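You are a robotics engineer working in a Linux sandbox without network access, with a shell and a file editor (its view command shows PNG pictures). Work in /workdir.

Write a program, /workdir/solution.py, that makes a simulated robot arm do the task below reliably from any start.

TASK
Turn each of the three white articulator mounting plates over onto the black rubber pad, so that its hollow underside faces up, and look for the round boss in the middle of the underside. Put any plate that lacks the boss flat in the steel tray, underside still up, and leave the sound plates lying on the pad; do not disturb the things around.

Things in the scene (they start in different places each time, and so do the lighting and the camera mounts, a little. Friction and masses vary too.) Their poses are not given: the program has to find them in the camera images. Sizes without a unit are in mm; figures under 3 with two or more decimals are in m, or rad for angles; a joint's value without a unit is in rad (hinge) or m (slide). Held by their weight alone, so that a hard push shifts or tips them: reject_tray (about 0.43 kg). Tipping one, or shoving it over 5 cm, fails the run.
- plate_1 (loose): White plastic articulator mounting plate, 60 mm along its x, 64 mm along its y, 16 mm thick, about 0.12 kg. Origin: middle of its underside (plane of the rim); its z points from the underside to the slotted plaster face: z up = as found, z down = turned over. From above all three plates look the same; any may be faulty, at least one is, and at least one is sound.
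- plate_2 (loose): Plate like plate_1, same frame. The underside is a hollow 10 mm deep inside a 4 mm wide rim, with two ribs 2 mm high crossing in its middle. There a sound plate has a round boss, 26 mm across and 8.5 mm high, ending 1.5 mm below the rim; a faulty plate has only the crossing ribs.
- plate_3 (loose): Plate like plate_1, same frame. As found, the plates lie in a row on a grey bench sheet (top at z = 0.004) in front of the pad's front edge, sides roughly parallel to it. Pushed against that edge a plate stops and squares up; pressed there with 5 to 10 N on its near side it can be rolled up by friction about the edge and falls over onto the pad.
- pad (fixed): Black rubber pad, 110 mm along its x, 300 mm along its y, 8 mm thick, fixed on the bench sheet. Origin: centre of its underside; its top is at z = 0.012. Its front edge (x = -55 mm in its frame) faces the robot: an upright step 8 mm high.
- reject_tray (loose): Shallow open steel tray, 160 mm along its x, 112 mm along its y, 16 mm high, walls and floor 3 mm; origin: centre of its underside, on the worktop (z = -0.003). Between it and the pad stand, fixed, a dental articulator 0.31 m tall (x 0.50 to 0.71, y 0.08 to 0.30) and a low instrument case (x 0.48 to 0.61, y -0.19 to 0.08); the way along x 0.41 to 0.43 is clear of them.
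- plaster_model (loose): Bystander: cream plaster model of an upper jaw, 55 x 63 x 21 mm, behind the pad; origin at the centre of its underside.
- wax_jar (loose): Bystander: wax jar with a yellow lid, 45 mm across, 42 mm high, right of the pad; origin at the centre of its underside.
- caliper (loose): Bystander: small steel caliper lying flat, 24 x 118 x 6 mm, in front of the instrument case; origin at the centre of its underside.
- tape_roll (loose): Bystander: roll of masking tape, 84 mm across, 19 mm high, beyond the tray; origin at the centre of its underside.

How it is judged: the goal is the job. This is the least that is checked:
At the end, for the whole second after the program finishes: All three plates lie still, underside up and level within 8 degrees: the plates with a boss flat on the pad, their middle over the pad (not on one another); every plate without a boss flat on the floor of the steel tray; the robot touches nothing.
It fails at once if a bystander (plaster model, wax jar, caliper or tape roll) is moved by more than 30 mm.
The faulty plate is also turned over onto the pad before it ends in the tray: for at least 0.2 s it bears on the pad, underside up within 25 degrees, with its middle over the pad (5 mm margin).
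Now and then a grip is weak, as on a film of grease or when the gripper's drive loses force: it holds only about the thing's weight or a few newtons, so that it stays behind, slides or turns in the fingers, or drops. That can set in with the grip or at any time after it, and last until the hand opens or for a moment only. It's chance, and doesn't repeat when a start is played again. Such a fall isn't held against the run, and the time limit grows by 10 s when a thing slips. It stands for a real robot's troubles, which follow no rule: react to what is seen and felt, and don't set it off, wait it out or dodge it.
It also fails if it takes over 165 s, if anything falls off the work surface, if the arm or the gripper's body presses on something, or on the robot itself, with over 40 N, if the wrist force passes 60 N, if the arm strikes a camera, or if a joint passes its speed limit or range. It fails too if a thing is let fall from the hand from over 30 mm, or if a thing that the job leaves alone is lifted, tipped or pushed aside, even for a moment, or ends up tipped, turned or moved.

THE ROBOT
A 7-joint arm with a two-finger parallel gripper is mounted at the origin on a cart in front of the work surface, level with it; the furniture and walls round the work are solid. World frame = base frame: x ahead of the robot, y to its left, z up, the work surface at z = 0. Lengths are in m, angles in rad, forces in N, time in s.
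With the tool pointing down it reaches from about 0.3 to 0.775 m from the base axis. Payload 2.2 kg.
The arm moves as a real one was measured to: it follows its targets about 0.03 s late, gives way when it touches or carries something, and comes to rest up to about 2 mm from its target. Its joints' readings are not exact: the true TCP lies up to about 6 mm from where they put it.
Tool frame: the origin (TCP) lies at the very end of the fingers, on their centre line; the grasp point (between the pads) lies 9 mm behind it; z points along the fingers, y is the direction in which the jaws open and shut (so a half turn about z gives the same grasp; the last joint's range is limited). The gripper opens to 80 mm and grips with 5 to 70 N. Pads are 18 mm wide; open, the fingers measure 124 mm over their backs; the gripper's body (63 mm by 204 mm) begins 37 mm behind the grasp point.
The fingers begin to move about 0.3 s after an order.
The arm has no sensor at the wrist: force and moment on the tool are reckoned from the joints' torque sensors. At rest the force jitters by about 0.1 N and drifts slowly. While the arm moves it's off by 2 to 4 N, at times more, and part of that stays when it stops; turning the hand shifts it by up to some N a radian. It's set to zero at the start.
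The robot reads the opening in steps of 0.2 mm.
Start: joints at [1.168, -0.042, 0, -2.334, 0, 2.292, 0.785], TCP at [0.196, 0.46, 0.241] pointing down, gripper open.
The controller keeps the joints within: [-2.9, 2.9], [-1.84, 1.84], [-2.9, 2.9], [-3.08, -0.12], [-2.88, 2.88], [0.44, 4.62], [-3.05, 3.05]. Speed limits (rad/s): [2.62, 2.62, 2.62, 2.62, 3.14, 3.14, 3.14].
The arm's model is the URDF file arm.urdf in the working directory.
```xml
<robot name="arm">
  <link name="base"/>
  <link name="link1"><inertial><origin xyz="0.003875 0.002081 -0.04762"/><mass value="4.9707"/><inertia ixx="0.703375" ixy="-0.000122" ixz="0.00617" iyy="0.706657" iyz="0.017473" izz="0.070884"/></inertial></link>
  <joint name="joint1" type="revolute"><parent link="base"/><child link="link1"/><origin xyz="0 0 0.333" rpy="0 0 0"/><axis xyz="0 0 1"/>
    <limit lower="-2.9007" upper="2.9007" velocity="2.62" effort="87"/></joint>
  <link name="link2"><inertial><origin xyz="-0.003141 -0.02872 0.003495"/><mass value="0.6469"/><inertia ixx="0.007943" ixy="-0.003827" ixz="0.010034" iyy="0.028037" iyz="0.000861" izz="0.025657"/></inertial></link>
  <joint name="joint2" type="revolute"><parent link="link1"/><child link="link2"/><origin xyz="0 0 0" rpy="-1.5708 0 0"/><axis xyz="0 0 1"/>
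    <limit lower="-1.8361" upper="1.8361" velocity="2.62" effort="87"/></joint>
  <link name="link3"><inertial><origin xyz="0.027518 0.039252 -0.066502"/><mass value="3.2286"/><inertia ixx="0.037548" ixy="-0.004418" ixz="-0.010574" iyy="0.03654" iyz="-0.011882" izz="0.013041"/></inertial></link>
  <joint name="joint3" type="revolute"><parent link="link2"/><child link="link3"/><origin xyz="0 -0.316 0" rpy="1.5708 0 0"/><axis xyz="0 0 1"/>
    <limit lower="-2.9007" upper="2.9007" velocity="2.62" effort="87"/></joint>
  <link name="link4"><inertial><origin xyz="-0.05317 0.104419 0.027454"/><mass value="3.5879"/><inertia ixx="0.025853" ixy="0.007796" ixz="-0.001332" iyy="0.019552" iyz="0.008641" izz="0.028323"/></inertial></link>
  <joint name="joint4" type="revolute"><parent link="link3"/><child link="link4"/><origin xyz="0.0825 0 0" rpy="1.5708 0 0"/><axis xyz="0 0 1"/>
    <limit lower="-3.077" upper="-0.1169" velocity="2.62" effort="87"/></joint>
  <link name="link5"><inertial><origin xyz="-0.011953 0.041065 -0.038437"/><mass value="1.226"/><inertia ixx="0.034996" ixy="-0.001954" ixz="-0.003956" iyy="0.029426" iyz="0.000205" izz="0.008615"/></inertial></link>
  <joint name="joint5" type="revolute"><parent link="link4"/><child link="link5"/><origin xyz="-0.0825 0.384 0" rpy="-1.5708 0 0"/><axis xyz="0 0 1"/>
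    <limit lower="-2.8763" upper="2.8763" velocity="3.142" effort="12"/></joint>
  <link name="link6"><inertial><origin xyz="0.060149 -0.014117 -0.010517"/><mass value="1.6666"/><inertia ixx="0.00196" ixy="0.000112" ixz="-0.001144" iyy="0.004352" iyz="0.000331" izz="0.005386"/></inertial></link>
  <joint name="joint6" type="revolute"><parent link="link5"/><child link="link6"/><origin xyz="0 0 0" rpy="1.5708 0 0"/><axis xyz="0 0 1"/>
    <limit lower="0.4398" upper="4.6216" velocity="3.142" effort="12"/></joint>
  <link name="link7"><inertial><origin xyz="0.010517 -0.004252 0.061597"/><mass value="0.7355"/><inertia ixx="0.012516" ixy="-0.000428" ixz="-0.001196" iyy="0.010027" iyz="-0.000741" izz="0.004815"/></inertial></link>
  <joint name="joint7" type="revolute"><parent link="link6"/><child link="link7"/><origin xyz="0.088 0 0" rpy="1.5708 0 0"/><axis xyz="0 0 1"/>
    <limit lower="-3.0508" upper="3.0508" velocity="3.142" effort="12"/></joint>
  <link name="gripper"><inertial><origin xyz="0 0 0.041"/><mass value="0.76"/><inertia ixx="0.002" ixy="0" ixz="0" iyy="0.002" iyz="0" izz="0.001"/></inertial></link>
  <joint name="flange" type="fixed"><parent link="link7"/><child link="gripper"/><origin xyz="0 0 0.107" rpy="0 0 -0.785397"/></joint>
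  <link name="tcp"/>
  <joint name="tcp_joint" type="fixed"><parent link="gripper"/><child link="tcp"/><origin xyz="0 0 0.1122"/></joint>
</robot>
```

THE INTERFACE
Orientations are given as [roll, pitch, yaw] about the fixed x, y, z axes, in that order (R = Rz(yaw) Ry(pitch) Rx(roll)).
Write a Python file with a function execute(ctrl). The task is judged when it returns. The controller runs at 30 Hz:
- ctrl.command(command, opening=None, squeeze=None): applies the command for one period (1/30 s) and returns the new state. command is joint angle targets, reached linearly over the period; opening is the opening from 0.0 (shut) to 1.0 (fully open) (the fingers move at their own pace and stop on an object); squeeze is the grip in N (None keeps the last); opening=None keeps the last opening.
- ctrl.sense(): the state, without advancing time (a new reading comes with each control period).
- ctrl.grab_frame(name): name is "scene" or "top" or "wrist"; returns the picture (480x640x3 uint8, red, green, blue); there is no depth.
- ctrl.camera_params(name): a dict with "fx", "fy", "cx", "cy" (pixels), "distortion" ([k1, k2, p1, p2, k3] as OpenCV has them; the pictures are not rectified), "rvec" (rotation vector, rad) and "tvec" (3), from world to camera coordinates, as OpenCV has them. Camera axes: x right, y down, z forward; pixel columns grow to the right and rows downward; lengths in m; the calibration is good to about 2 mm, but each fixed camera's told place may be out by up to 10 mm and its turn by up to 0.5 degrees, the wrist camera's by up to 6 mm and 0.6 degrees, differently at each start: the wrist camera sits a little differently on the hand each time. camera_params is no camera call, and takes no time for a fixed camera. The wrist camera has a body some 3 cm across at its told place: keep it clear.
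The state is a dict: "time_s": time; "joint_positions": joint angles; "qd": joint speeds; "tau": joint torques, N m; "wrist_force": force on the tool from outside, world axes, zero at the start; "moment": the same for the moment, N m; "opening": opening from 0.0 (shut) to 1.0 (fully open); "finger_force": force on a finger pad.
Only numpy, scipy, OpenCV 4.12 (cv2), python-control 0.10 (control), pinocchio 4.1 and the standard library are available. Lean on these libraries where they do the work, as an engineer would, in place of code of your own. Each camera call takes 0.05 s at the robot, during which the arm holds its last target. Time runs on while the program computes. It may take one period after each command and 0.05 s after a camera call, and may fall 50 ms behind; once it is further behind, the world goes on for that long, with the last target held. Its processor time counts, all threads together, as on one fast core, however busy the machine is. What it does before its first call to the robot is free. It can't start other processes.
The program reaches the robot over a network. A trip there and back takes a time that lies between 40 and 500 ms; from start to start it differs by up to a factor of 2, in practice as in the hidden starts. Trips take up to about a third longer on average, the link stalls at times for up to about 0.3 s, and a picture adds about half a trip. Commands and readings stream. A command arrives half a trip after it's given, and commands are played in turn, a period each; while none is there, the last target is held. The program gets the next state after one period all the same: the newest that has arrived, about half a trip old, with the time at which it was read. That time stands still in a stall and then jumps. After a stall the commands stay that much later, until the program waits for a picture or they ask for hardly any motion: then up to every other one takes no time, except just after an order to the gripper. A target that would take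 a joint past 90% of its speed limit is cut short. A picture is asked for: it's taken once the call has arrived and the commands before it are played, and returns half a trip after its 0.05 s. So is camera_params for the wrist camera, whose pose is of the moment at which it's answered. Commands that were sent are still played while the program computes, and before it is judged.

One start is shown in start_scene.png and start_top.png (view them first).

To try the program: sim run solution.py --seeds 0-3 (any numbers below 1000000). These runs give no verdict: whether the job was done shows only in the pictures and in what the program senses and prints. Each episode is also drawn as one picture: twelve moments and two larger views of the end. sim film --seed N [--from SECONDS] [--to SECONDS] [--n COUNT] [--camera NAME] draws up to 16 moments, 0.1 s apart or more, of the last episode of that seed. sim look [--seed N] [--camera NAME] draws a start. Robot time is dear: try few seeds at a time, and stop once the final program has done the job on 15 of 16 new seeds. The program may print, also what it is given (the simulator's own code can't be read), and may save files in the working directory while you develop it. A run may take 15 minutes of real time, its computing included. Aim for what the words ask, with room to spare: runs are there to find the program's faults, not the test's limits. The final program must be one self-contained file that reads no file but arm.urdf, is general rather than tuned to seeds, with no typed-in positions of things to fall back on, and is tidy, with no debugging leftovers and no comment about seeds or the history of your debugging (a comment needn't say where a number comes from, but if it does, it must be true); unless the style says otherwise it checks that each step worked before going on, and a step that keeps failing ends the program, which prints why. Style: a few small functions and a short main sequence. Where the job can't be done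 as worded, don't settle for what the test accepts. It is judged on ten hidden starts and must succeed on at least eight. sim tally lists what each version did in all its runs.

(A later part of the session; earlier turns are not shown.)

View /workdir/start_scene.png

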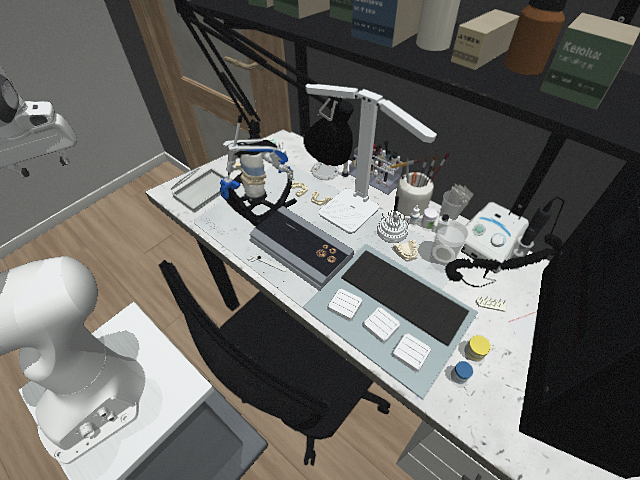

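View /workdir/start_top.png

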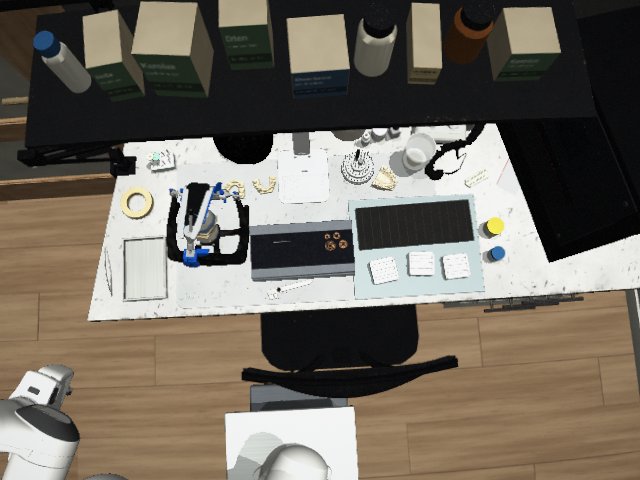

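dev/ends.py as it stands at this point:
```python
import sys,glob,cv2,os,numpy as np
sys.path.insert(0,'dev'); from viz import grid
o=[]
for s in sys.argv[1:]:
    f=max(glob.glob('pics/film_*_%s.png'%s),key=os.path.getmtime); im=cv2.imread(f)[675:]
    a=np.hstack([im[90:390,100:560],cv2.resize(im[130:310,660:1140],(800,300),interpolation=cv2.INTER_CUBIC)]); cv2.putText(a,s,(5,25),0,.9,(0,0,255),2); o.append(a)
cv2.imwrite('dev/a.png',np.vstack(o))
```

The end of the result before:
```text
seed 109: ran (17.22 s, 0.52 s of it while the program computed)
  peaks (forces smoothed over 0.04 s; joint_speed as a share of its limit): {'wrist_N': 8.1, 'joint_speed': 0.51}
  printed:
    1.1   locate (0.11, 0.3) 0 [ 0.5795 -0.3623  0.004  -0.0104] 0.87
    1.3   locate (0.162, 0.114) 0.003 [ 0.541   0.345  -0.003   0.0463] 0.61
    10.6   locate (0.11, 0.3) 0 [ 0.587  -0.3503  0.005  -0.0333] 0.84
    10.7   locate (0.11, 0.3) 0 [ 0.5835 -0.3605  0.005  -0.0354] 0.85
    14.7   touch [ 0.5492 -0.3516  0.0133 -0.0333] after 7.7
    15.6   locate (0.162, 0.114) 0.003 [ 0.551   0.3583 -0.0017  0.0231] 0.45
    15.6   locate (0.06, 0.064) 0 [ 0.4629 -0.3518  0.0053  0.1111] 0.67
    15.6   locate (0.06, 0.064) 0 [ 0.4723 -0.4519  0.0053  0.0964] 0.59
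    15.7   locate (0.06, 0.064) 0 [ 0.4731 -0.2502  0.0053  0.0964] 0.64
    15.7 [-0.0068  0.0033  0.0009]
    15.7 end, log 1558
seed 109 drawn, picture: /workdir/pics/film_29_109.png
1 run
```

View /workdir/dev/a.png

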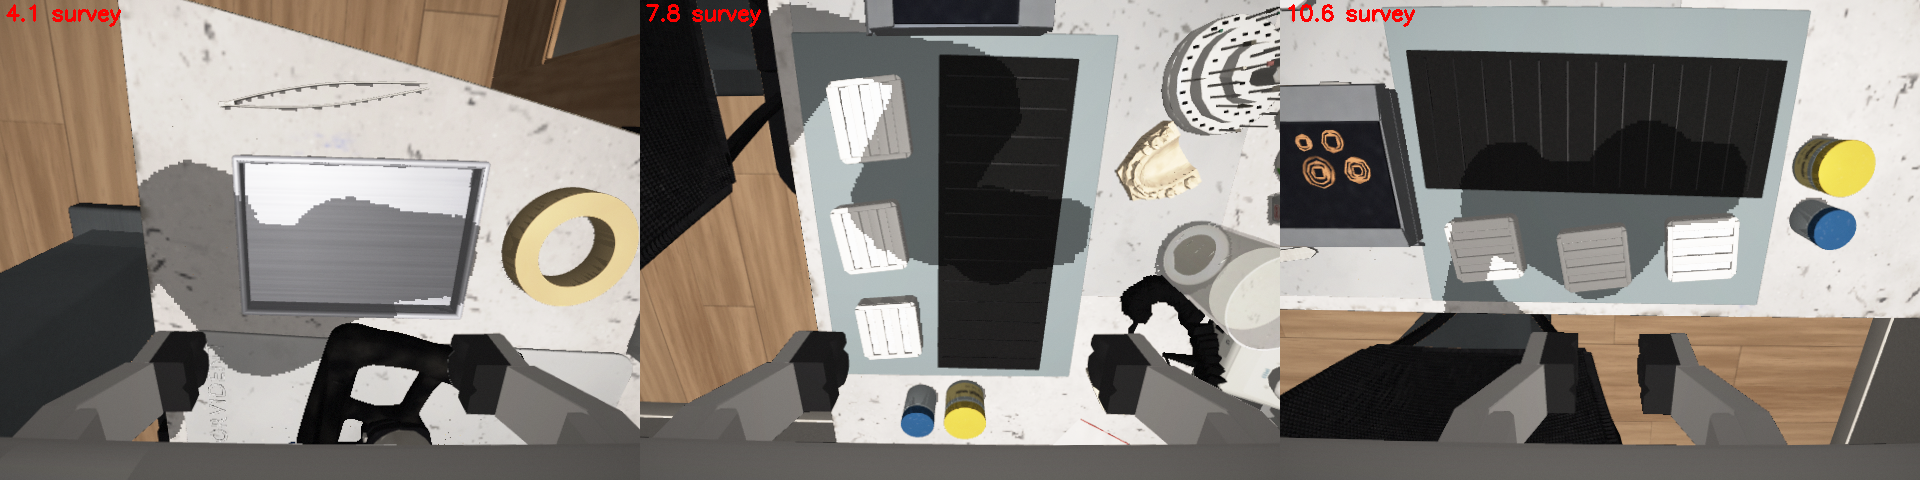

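```bash
cd /workdir; sim run solution.py --seeds 200-204 | grep -v drawn; python3 dev/ends.py 200 201 202 203 204
```

View /workdir/dev/a.png

```text
seed 200: ran (78.06 s, 1.4 s of it while the program computed)
  peaks (forces smoothed over 0.04 s; joint_speed as a share of its limit): {'wrist_N': 11.78, 'joint_speed': 0.53}
  printed:
    Done: 1 faulty in the tray, 2 sound on the pad.
seed 201: ran (79.6 s, 1.44 s of it while the program computed)
  peaks (forces smoothed over 0.04 s; joint_speed as a share of its limit): {'wrist_N': 12.38, 'joint_speed': 0.57}
  printed:
    Done: 1 faulty in the tray, 2 sound on the pad.
seed 202: ran (79.16 s, 1.34 s of it while the program computed)
  peaks (forces smoothed over 0.04 s; joint_speed as a share of its limit): {'wrist_N': 10.53, 'joint_speed': 0.52}
  printed:
    Done: 1 faulty in the tray, 2 sound on the pad.
seed 203: ran (75.86 s, 1.38 s of it while the program computed)
  peaks (forces smoothed over 0.04 s; joint_speed as a share of its limit): {'wrist_N': 9.3, 'joint_speed': 0.52}
  printed:
    Done: 1 faulty in the tray, 2 sound on the pad.
seed 204: ran (78.18 s, 1.43 s of it while the program computed)
  peaks (forces smoothed over 0.04 s; joint_speed as a share of its limit): {'wrist_N': 11.26, 'joint_speed': 0.53}
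  printed:
    Done: 1 faulty in the tray, 2 sound on the pad.
5 run
```

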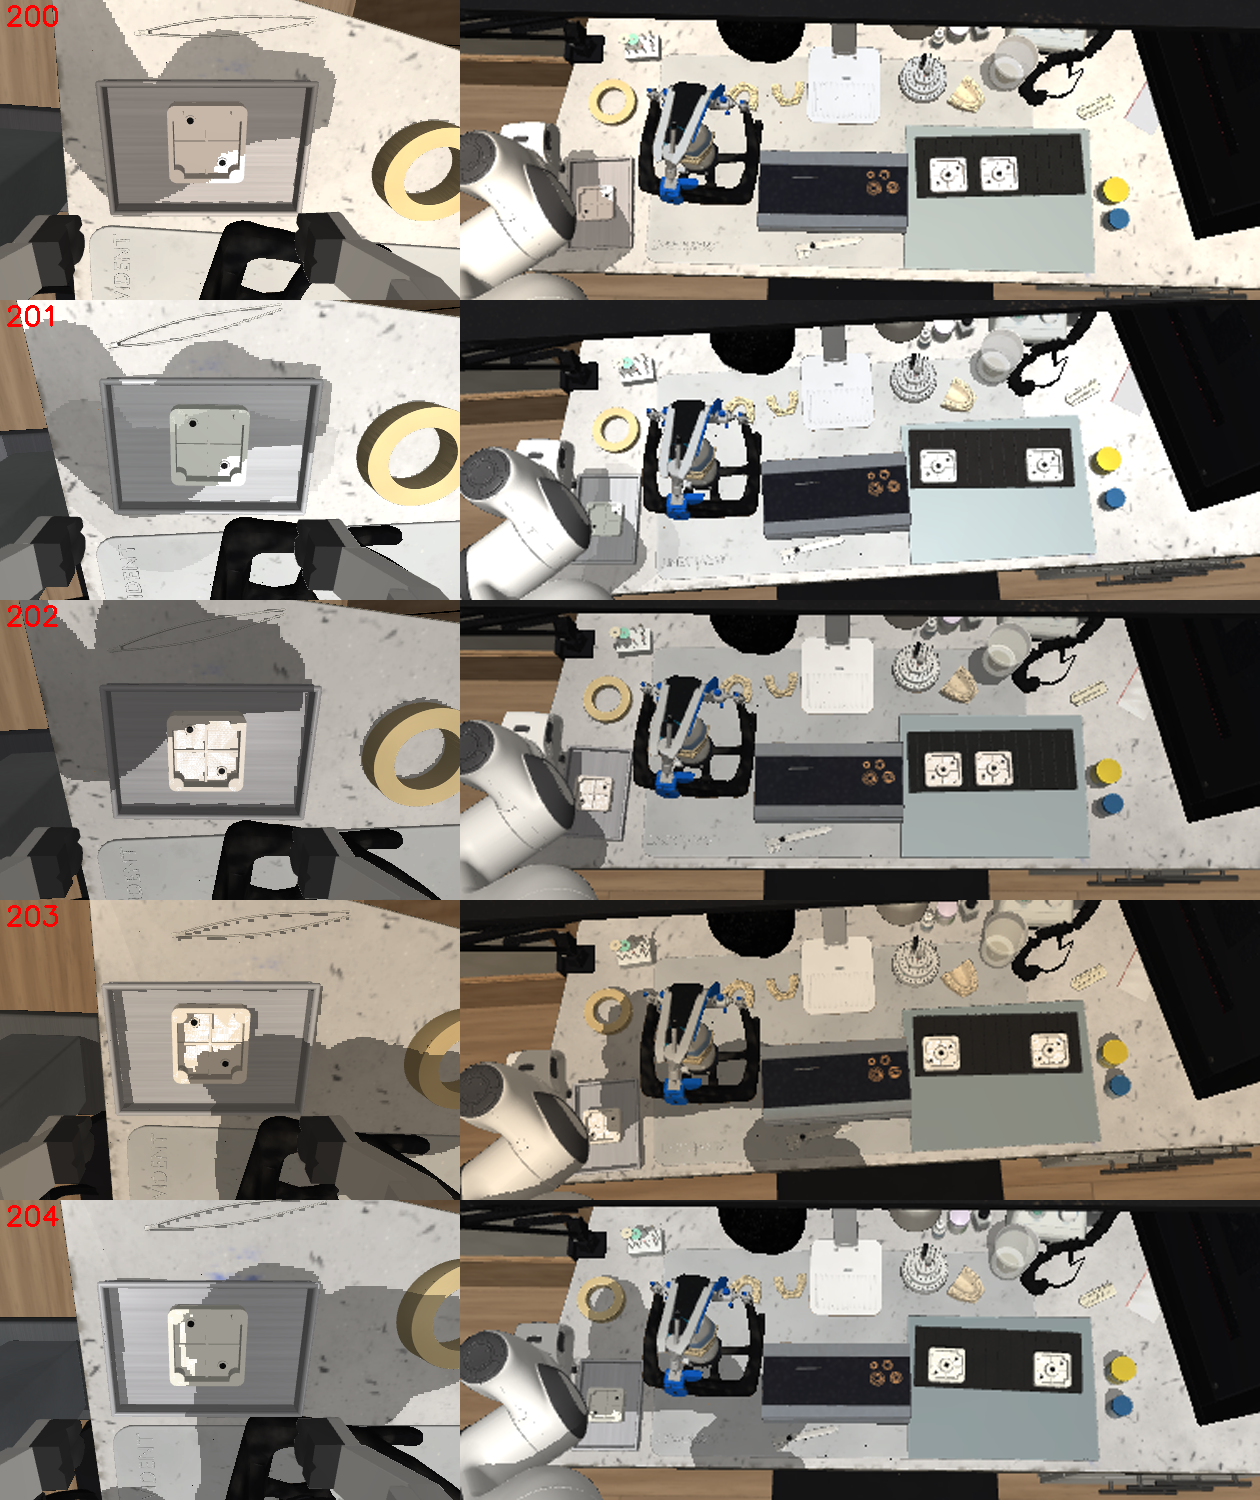

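```bash
cd /workdir; sim run solution.py --seeds 205-210 | grep -v drawn; python3 dev/ends.py 205 206 207 208 209 210
```

View /workdir/dev/a.png

```text
seed 205: ran (87.79 s, 2.02 s of it while the program computed)
  peaks (forces smoothed over 0.04 s; joint_speed as a share of its limit): {'wrist_N': 10.05, 'joint_speed': 0.52}
  printed:
    The plate did not stay in the hand.
    Done: 1 faulty in the tray, 2 sound on the pad.
seed 206: ran (79.51 s, 1.32 s of it while the program computed)
  peaks (forces smoothed over 0.04 s; joint_speed as a share of its limit): {'wrist_N': 12.7, 'joint_speed': 0.51}
  printed:
    Done: 1 faulty in the tray, 2 sound on the pad.
seed 207: ran (74.96 s, 1.32 s of it while the program computed)
  peaks (forces smoothed over 0.04 s; joint_speed as a share of its limit): {'wrist_N': 10.47, 'joint_speed': 0.49}
  printed:
    Done: 1 faulty in the tray, 2 sound on the pad.
seed 208: ran (76.33 s, 1.43 s of it while the program computed)
  peaks (forces smoothed over 0.04 s; joint_speed as a share of its limit): {'wrist_N': 10.51, 'joint_speed': 0.53}
  printed:
    Done: 1 faulty in the tray, 2 sound on the pad.
seed 209: ran (79.17 s, 1.45 s of it while the program computed)
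  peaks (forces smoothed over 0.04 s; joint_speed as a share of its limit): {'wrist_N': 12.07, 'joint_speed': 0.53}
  printed:
    Done: 1 faulty in the tray, 2 sound on the pad.
seed 210: ran (78.23 s, 1.32 s of it while the program computed)
  peaks (forces smoothed over 0.04 s; joint_speed as a share of its limit): {'wrist_N': 11.16, 'joint_speed': 0.53}
  printed:
    Done: 1 faulty in the tray, 2 sound on the pad.
6 run
```

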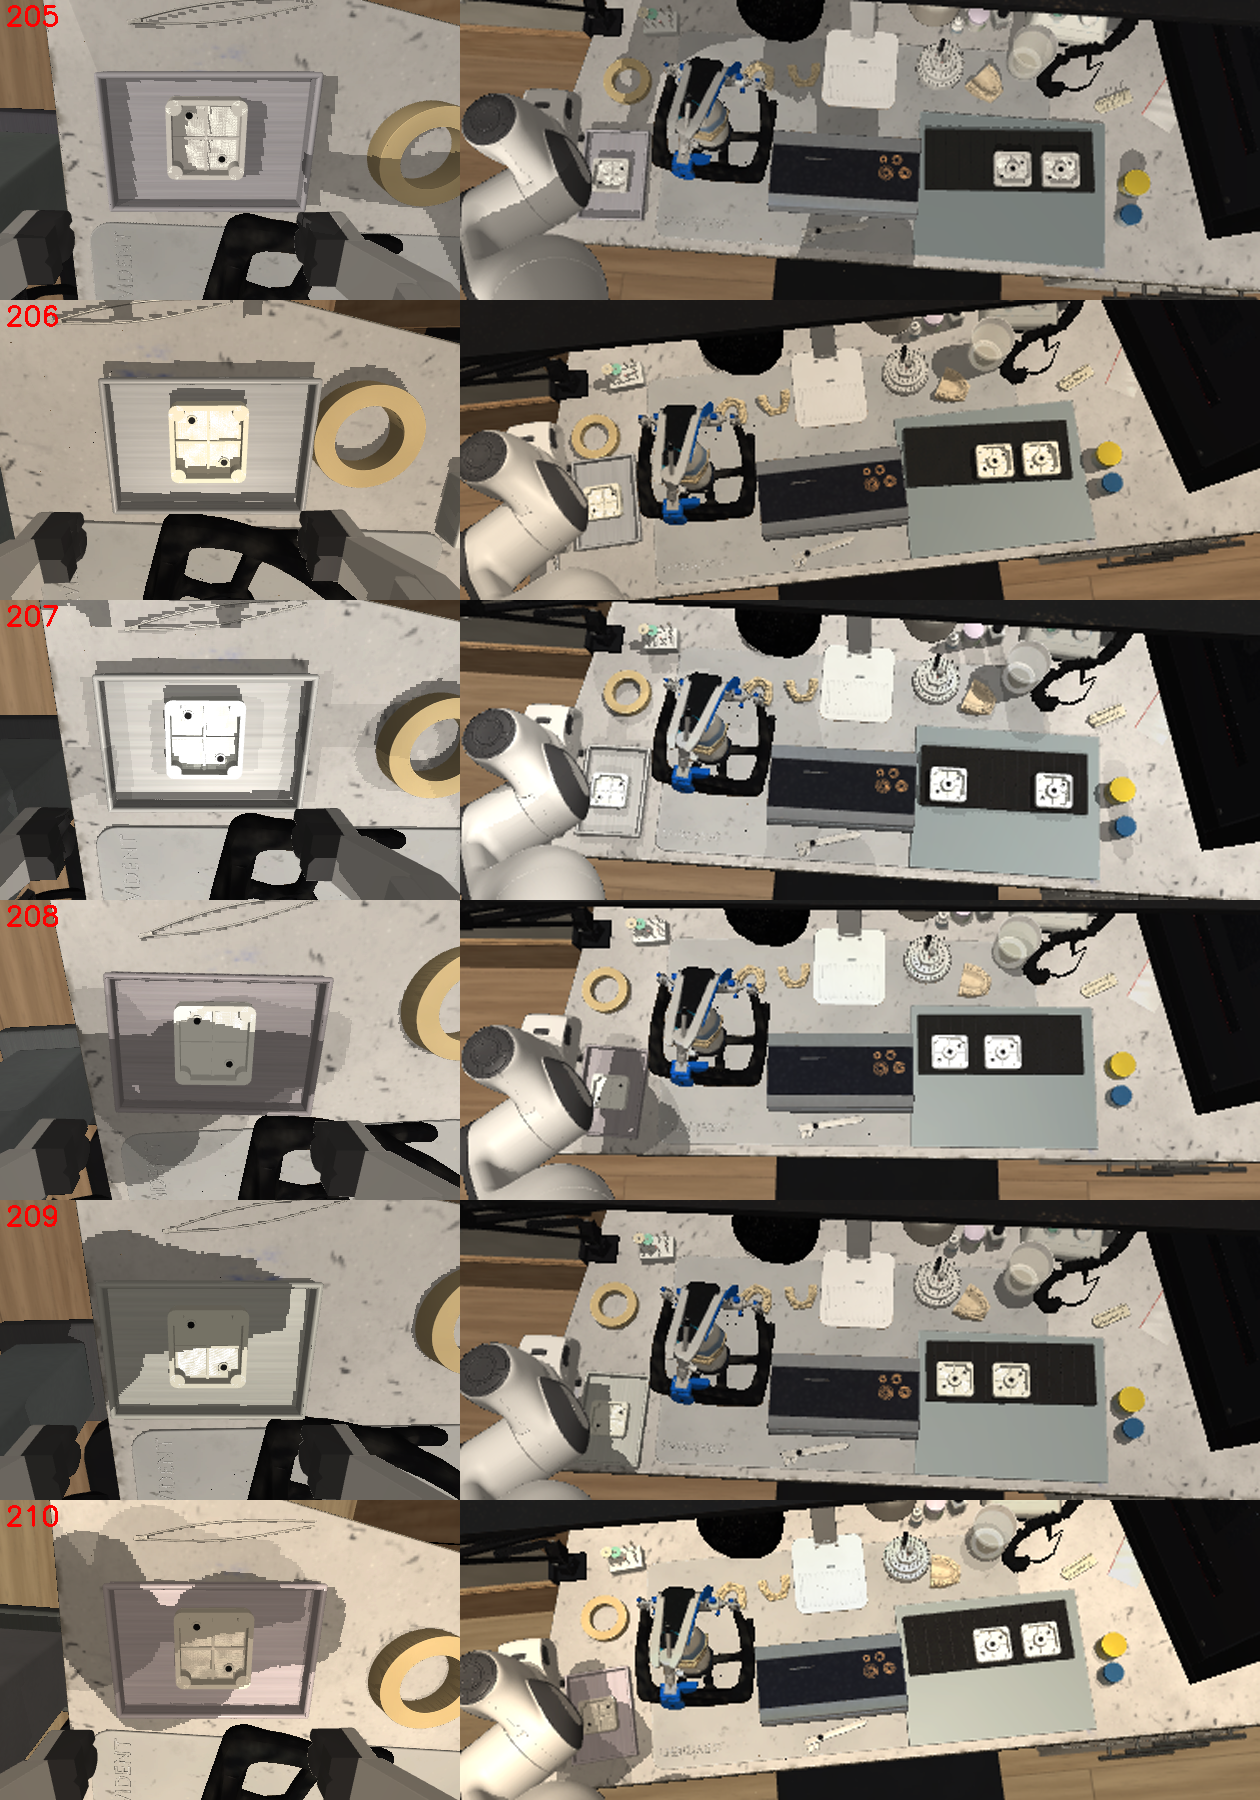

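```bash
cd /workdir; sim run solution.py --seeds 211-215 | grep -v drawn; python3 dev/ends.py 211 212 213 214 215; f=$(sim film --seed 205 --from 53 --to 68 --n 16 --camera wrist | grep -o '/workdir.*png'); cp $f dev/b.png; sim tally | tail -8; sed -n 1,42p solution.py
```

View /workdir/dev/a.png

View /workdir/dev/b.png

```text
seed 211: ran (79.03 s, 1.38 s of it while the program computed)
  peaks (forces smoothed over 0.04 s; joint_speed as a share of its limit): {'wrist_N': 10.04, 'joint_speed': 0.5}
  printed:
    Done: 1 faulty in the tray, 2 sound on the pad.
seed 212: ran (78.58 s, 1.36 s of it while the program computed)
  peaks (forces smoothed over 0.04 s; joint_speed as a share of its limit): {'wrist_N': 9.55, 'joint_speed': 0.51}
  printed:
    Done: 1 faulty in the tray, 2 sound on the pad.
seed 213: ran (76.44 s, 1.46 s of it while the program computed)
  peaks (forces smoothed over 0.04 s; joint_speed as a share of its limit): {'wrist_N': 11.2, 'joint_speed': 0.51}
  printed:
    Done: 1 faulty in the tray, 2 sound on the pad.
seed 214: ran (75.12 s, 1.49 s of it while the program computed)
  peaks (forces smoothed over 0.04 s; joint_speed as a share of its limit): {'wrist_N': 8.69, 'joint_speed': 0.5}
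  printed:
    Done: 1 faulty in the tray, 2 sound on the pad.
seed 215: ran (87.89 s, 2.2 s of it while the program computed)
  peaks (forces smoothed over 0.04 s; joint_speed as a share of its limit): {'wrist_N': 11.06, 'joint_speed': 0.52}
  printed:
    The plate did not stay in the hand.
    Done: 1 faulty in the tray, 2 sound on the pad.
5 run
version 6, dev/dbgdrop.py: 1 runs, on seeds 0; peak wrist force 14 N, highest fall 14 mm, largest shift of a thing to be left alone 2 mm
version 7, dev/dbgdrop.py: 1 runs, on seeds 0; peak wrist force 10 N, highest fall 8 mm, largest shift of a thing to be left alone 0 mm
version 8, dev/dbg.py: 4 runs, on seeds 4-7; peak wrist force 13 N, highest fall 8 mm, largest shift of a thing to be left alone 1 mm
version 9, dev/dbghack.py: 1 runs, on seeds 6; peak wrist force 13 N, highest fall 8 mm, largest shift of a thing to be left alone 0 mm
version 10, solution.py: 10 runs, on seeds 100-109; peak wrist force 13 N, highest fall 9 mm, largest shift of a thing to be left alone 0 mm
version 11, dev/dbgs.py: 1 runs, on seeds 109; peak wrist force 8 N, highest fall 0 mm, largest shift of a thing to be left alone 0 mm
version 12, dev/dbgs.py: 1 runs, on seeds 109; peak wrist force 8 N, highest fall 0 mm, largest shift of a thing to be left alone 0 mm
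version 13, solution.py as it stands: 16 runs, on seeds 200-215; peak wrist force 13 N, highest fall 9 mm, largest shift of a thing to be left alone 0 mm
"""Roll three mounting plates over onto the pad and put those without a boss in the tray.

A pose is an array [x, y, z, yaw]: for a thing, the middle of the face it lies on; for the hand,
which always points down, the TCP, with yaw the direction from the fingers to the wrist camera.
"""
from collections import namedtuple

import cv2
import numpy as np
import pinocchio as pin
from scipy.ndimage import convolve1d

DT = 1 / 30
QUARTER = np.pi / 2
UP = np.array([0, 0, 1.0, 0])
SHEET_Z, WORKTOP_Z = 0.004, -0.003
LENGTH, WIDTH, THICK = 0.060, 0.064, 0.016
TRAY_FLOOR = 0.003
FINGER_HALF_WIDTH, STROKE = 0.009, 0.080
GRIP_HEIGHT = 0.008  # of the fingertips above the bottom of a held plate
LANE_X = 0.43        # the clear way past the case and the articulator
CASE_Y = -0.19       # where the case begins, coming from the pad
SLOT = 0.037         # two plates in the tray lie this far to either side of its middle
TRIES = 6

# Where to search, as centre and half span: the bench right of the case and left of the articulator.
RIGHT_BENCH = np.array([0.58, -0.40, SHEET_Z, 0]), (0.12, 0.12, 0, 0.3)
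LEFT_BENCH = np.array([0.55, 0.39, WORKTOP_Z, 0]), (0.10, 0.06, 0, 0.3)

# tone weighs the log colour channels so that the thing stands out; wall and depth describe a hollow.
Box = namedtuple("Box", "size height tone wall depth holes", defaults=(0, 0, ()))
View = namedtuple("View", "image lens pose")
BRIGHT, WARM = np.ones(3) / 3, np.array([4.2, -1.8, -1.8])
PIN_HOLES = (0.013, -0.018, 0.0075, 0.0025), (-0.013, 0.018, 0.0075, 0.0025)  # x, y, z, radius
BOSS_BORE = (0, 0, 0.0145, 0.0045)
DARK = 0.6  # least hole_score of a real hole
PAD = Box((0.110, 0.300), 0.008, -BRIGHT)
TRAY = Box((0.162, 0.114), 0.016, BRIGHT, 0.003, 0.013)  # its rounded lip looks 2 mm over size
PLATE_ON_SHEET = Box((LENGTH, WIDTH), THICK, WARM)
PLATE_ON_PAD = Box((LENGTH, WIDTH), THICK, BRIGHT, holes=PIN_HOLES)
PLATE_ANYWHERE = Box((LENGTH, WIDTH), THICK, BRIGHT, 0.004, 0.010, PIN_HOLES)
```

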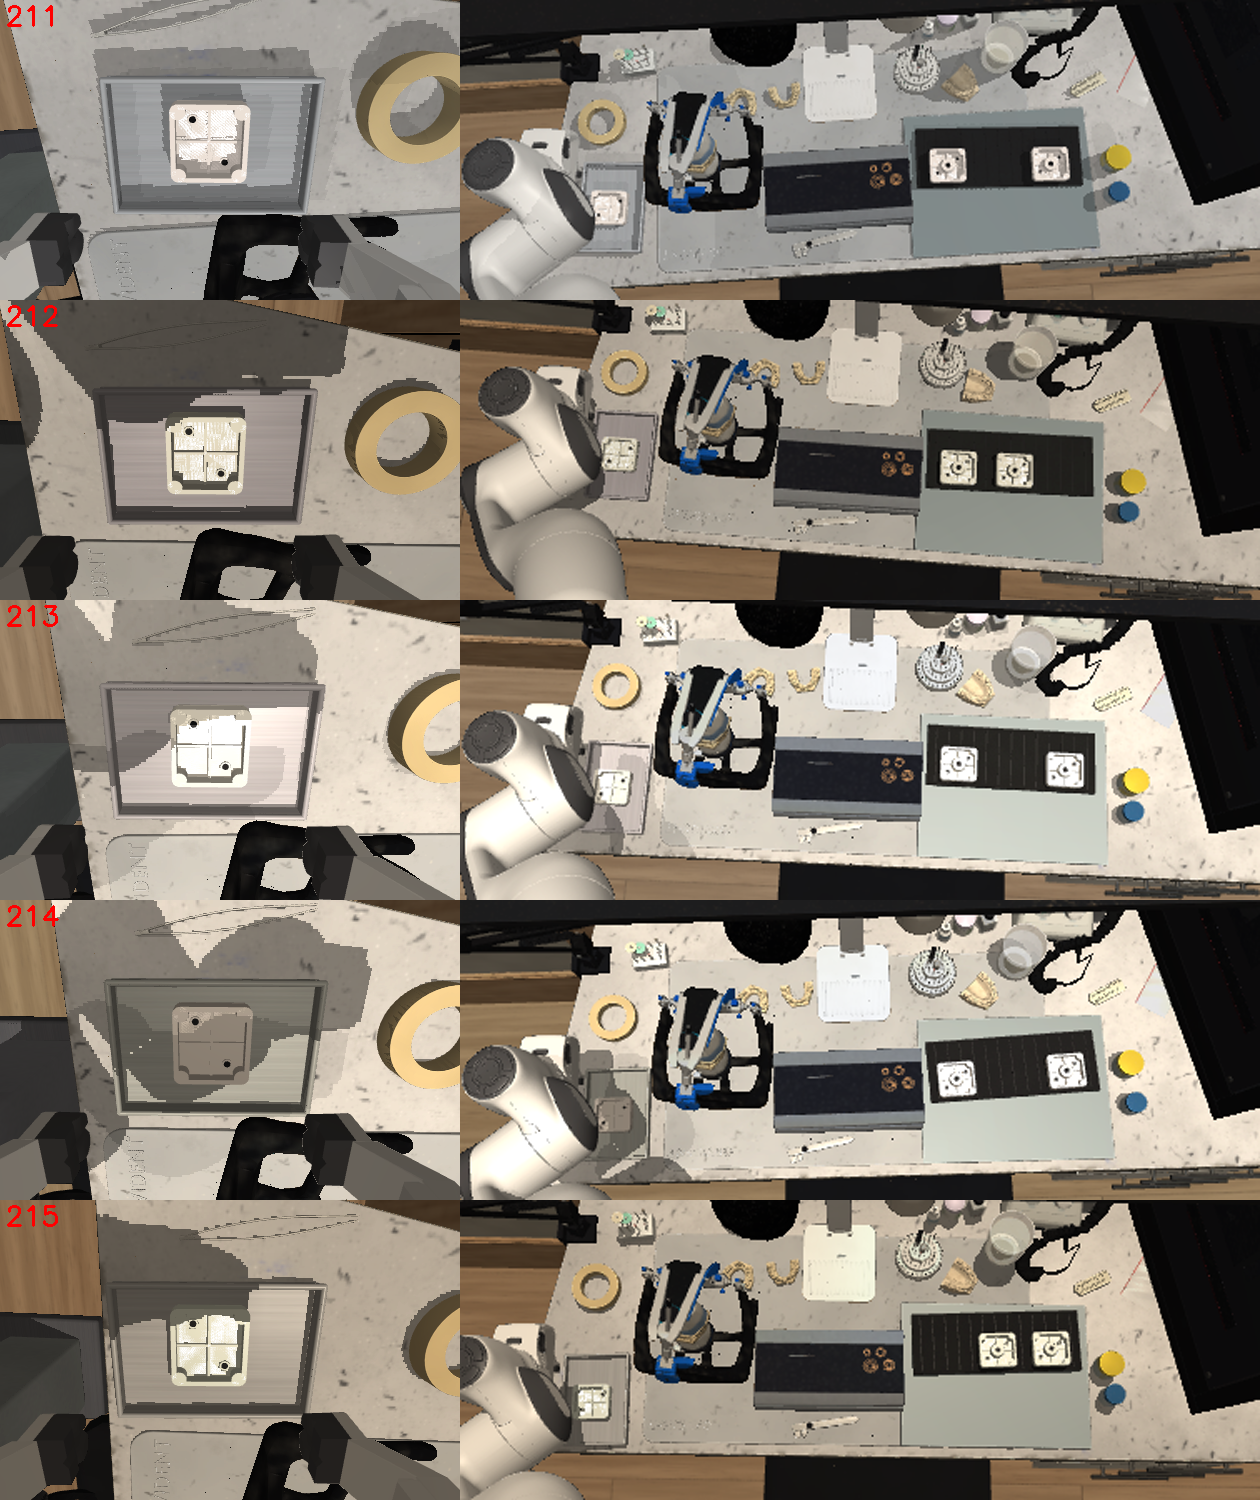

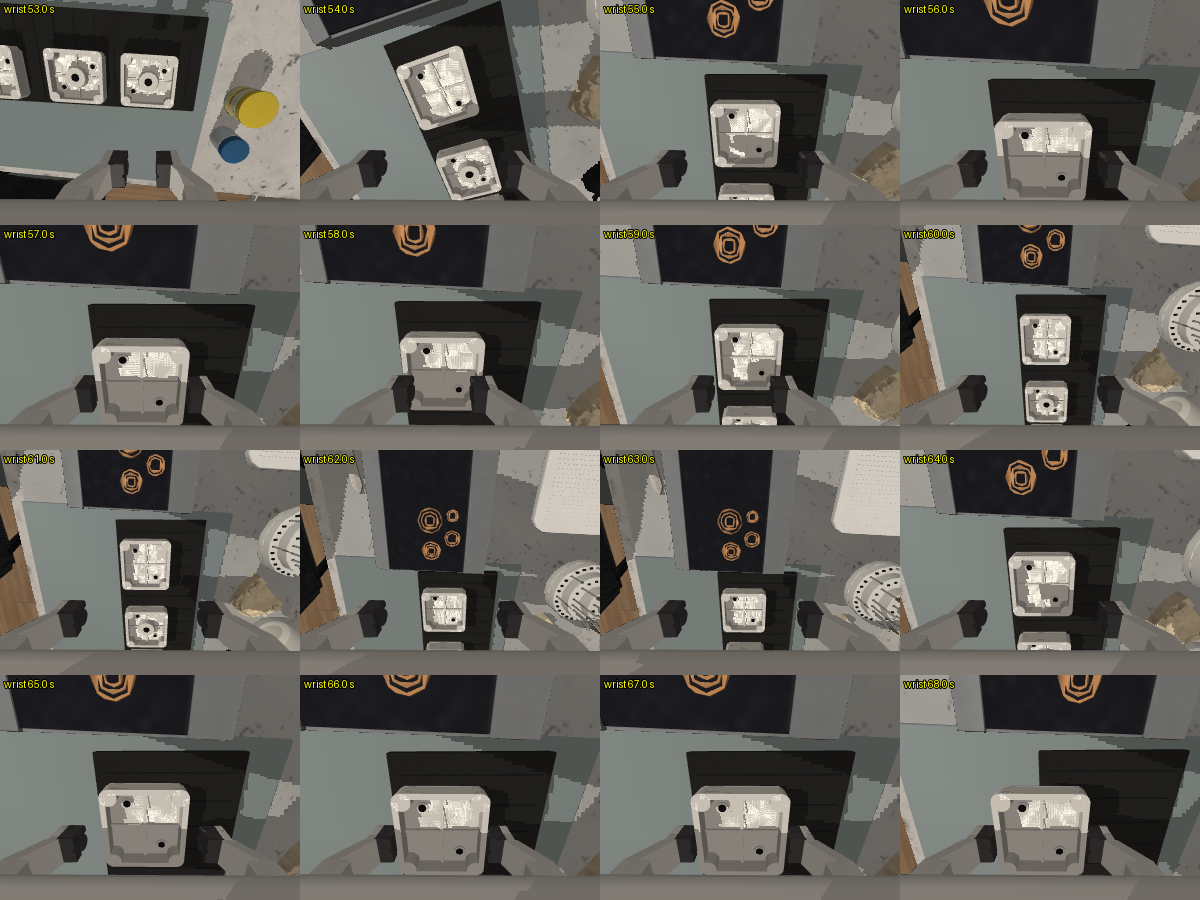

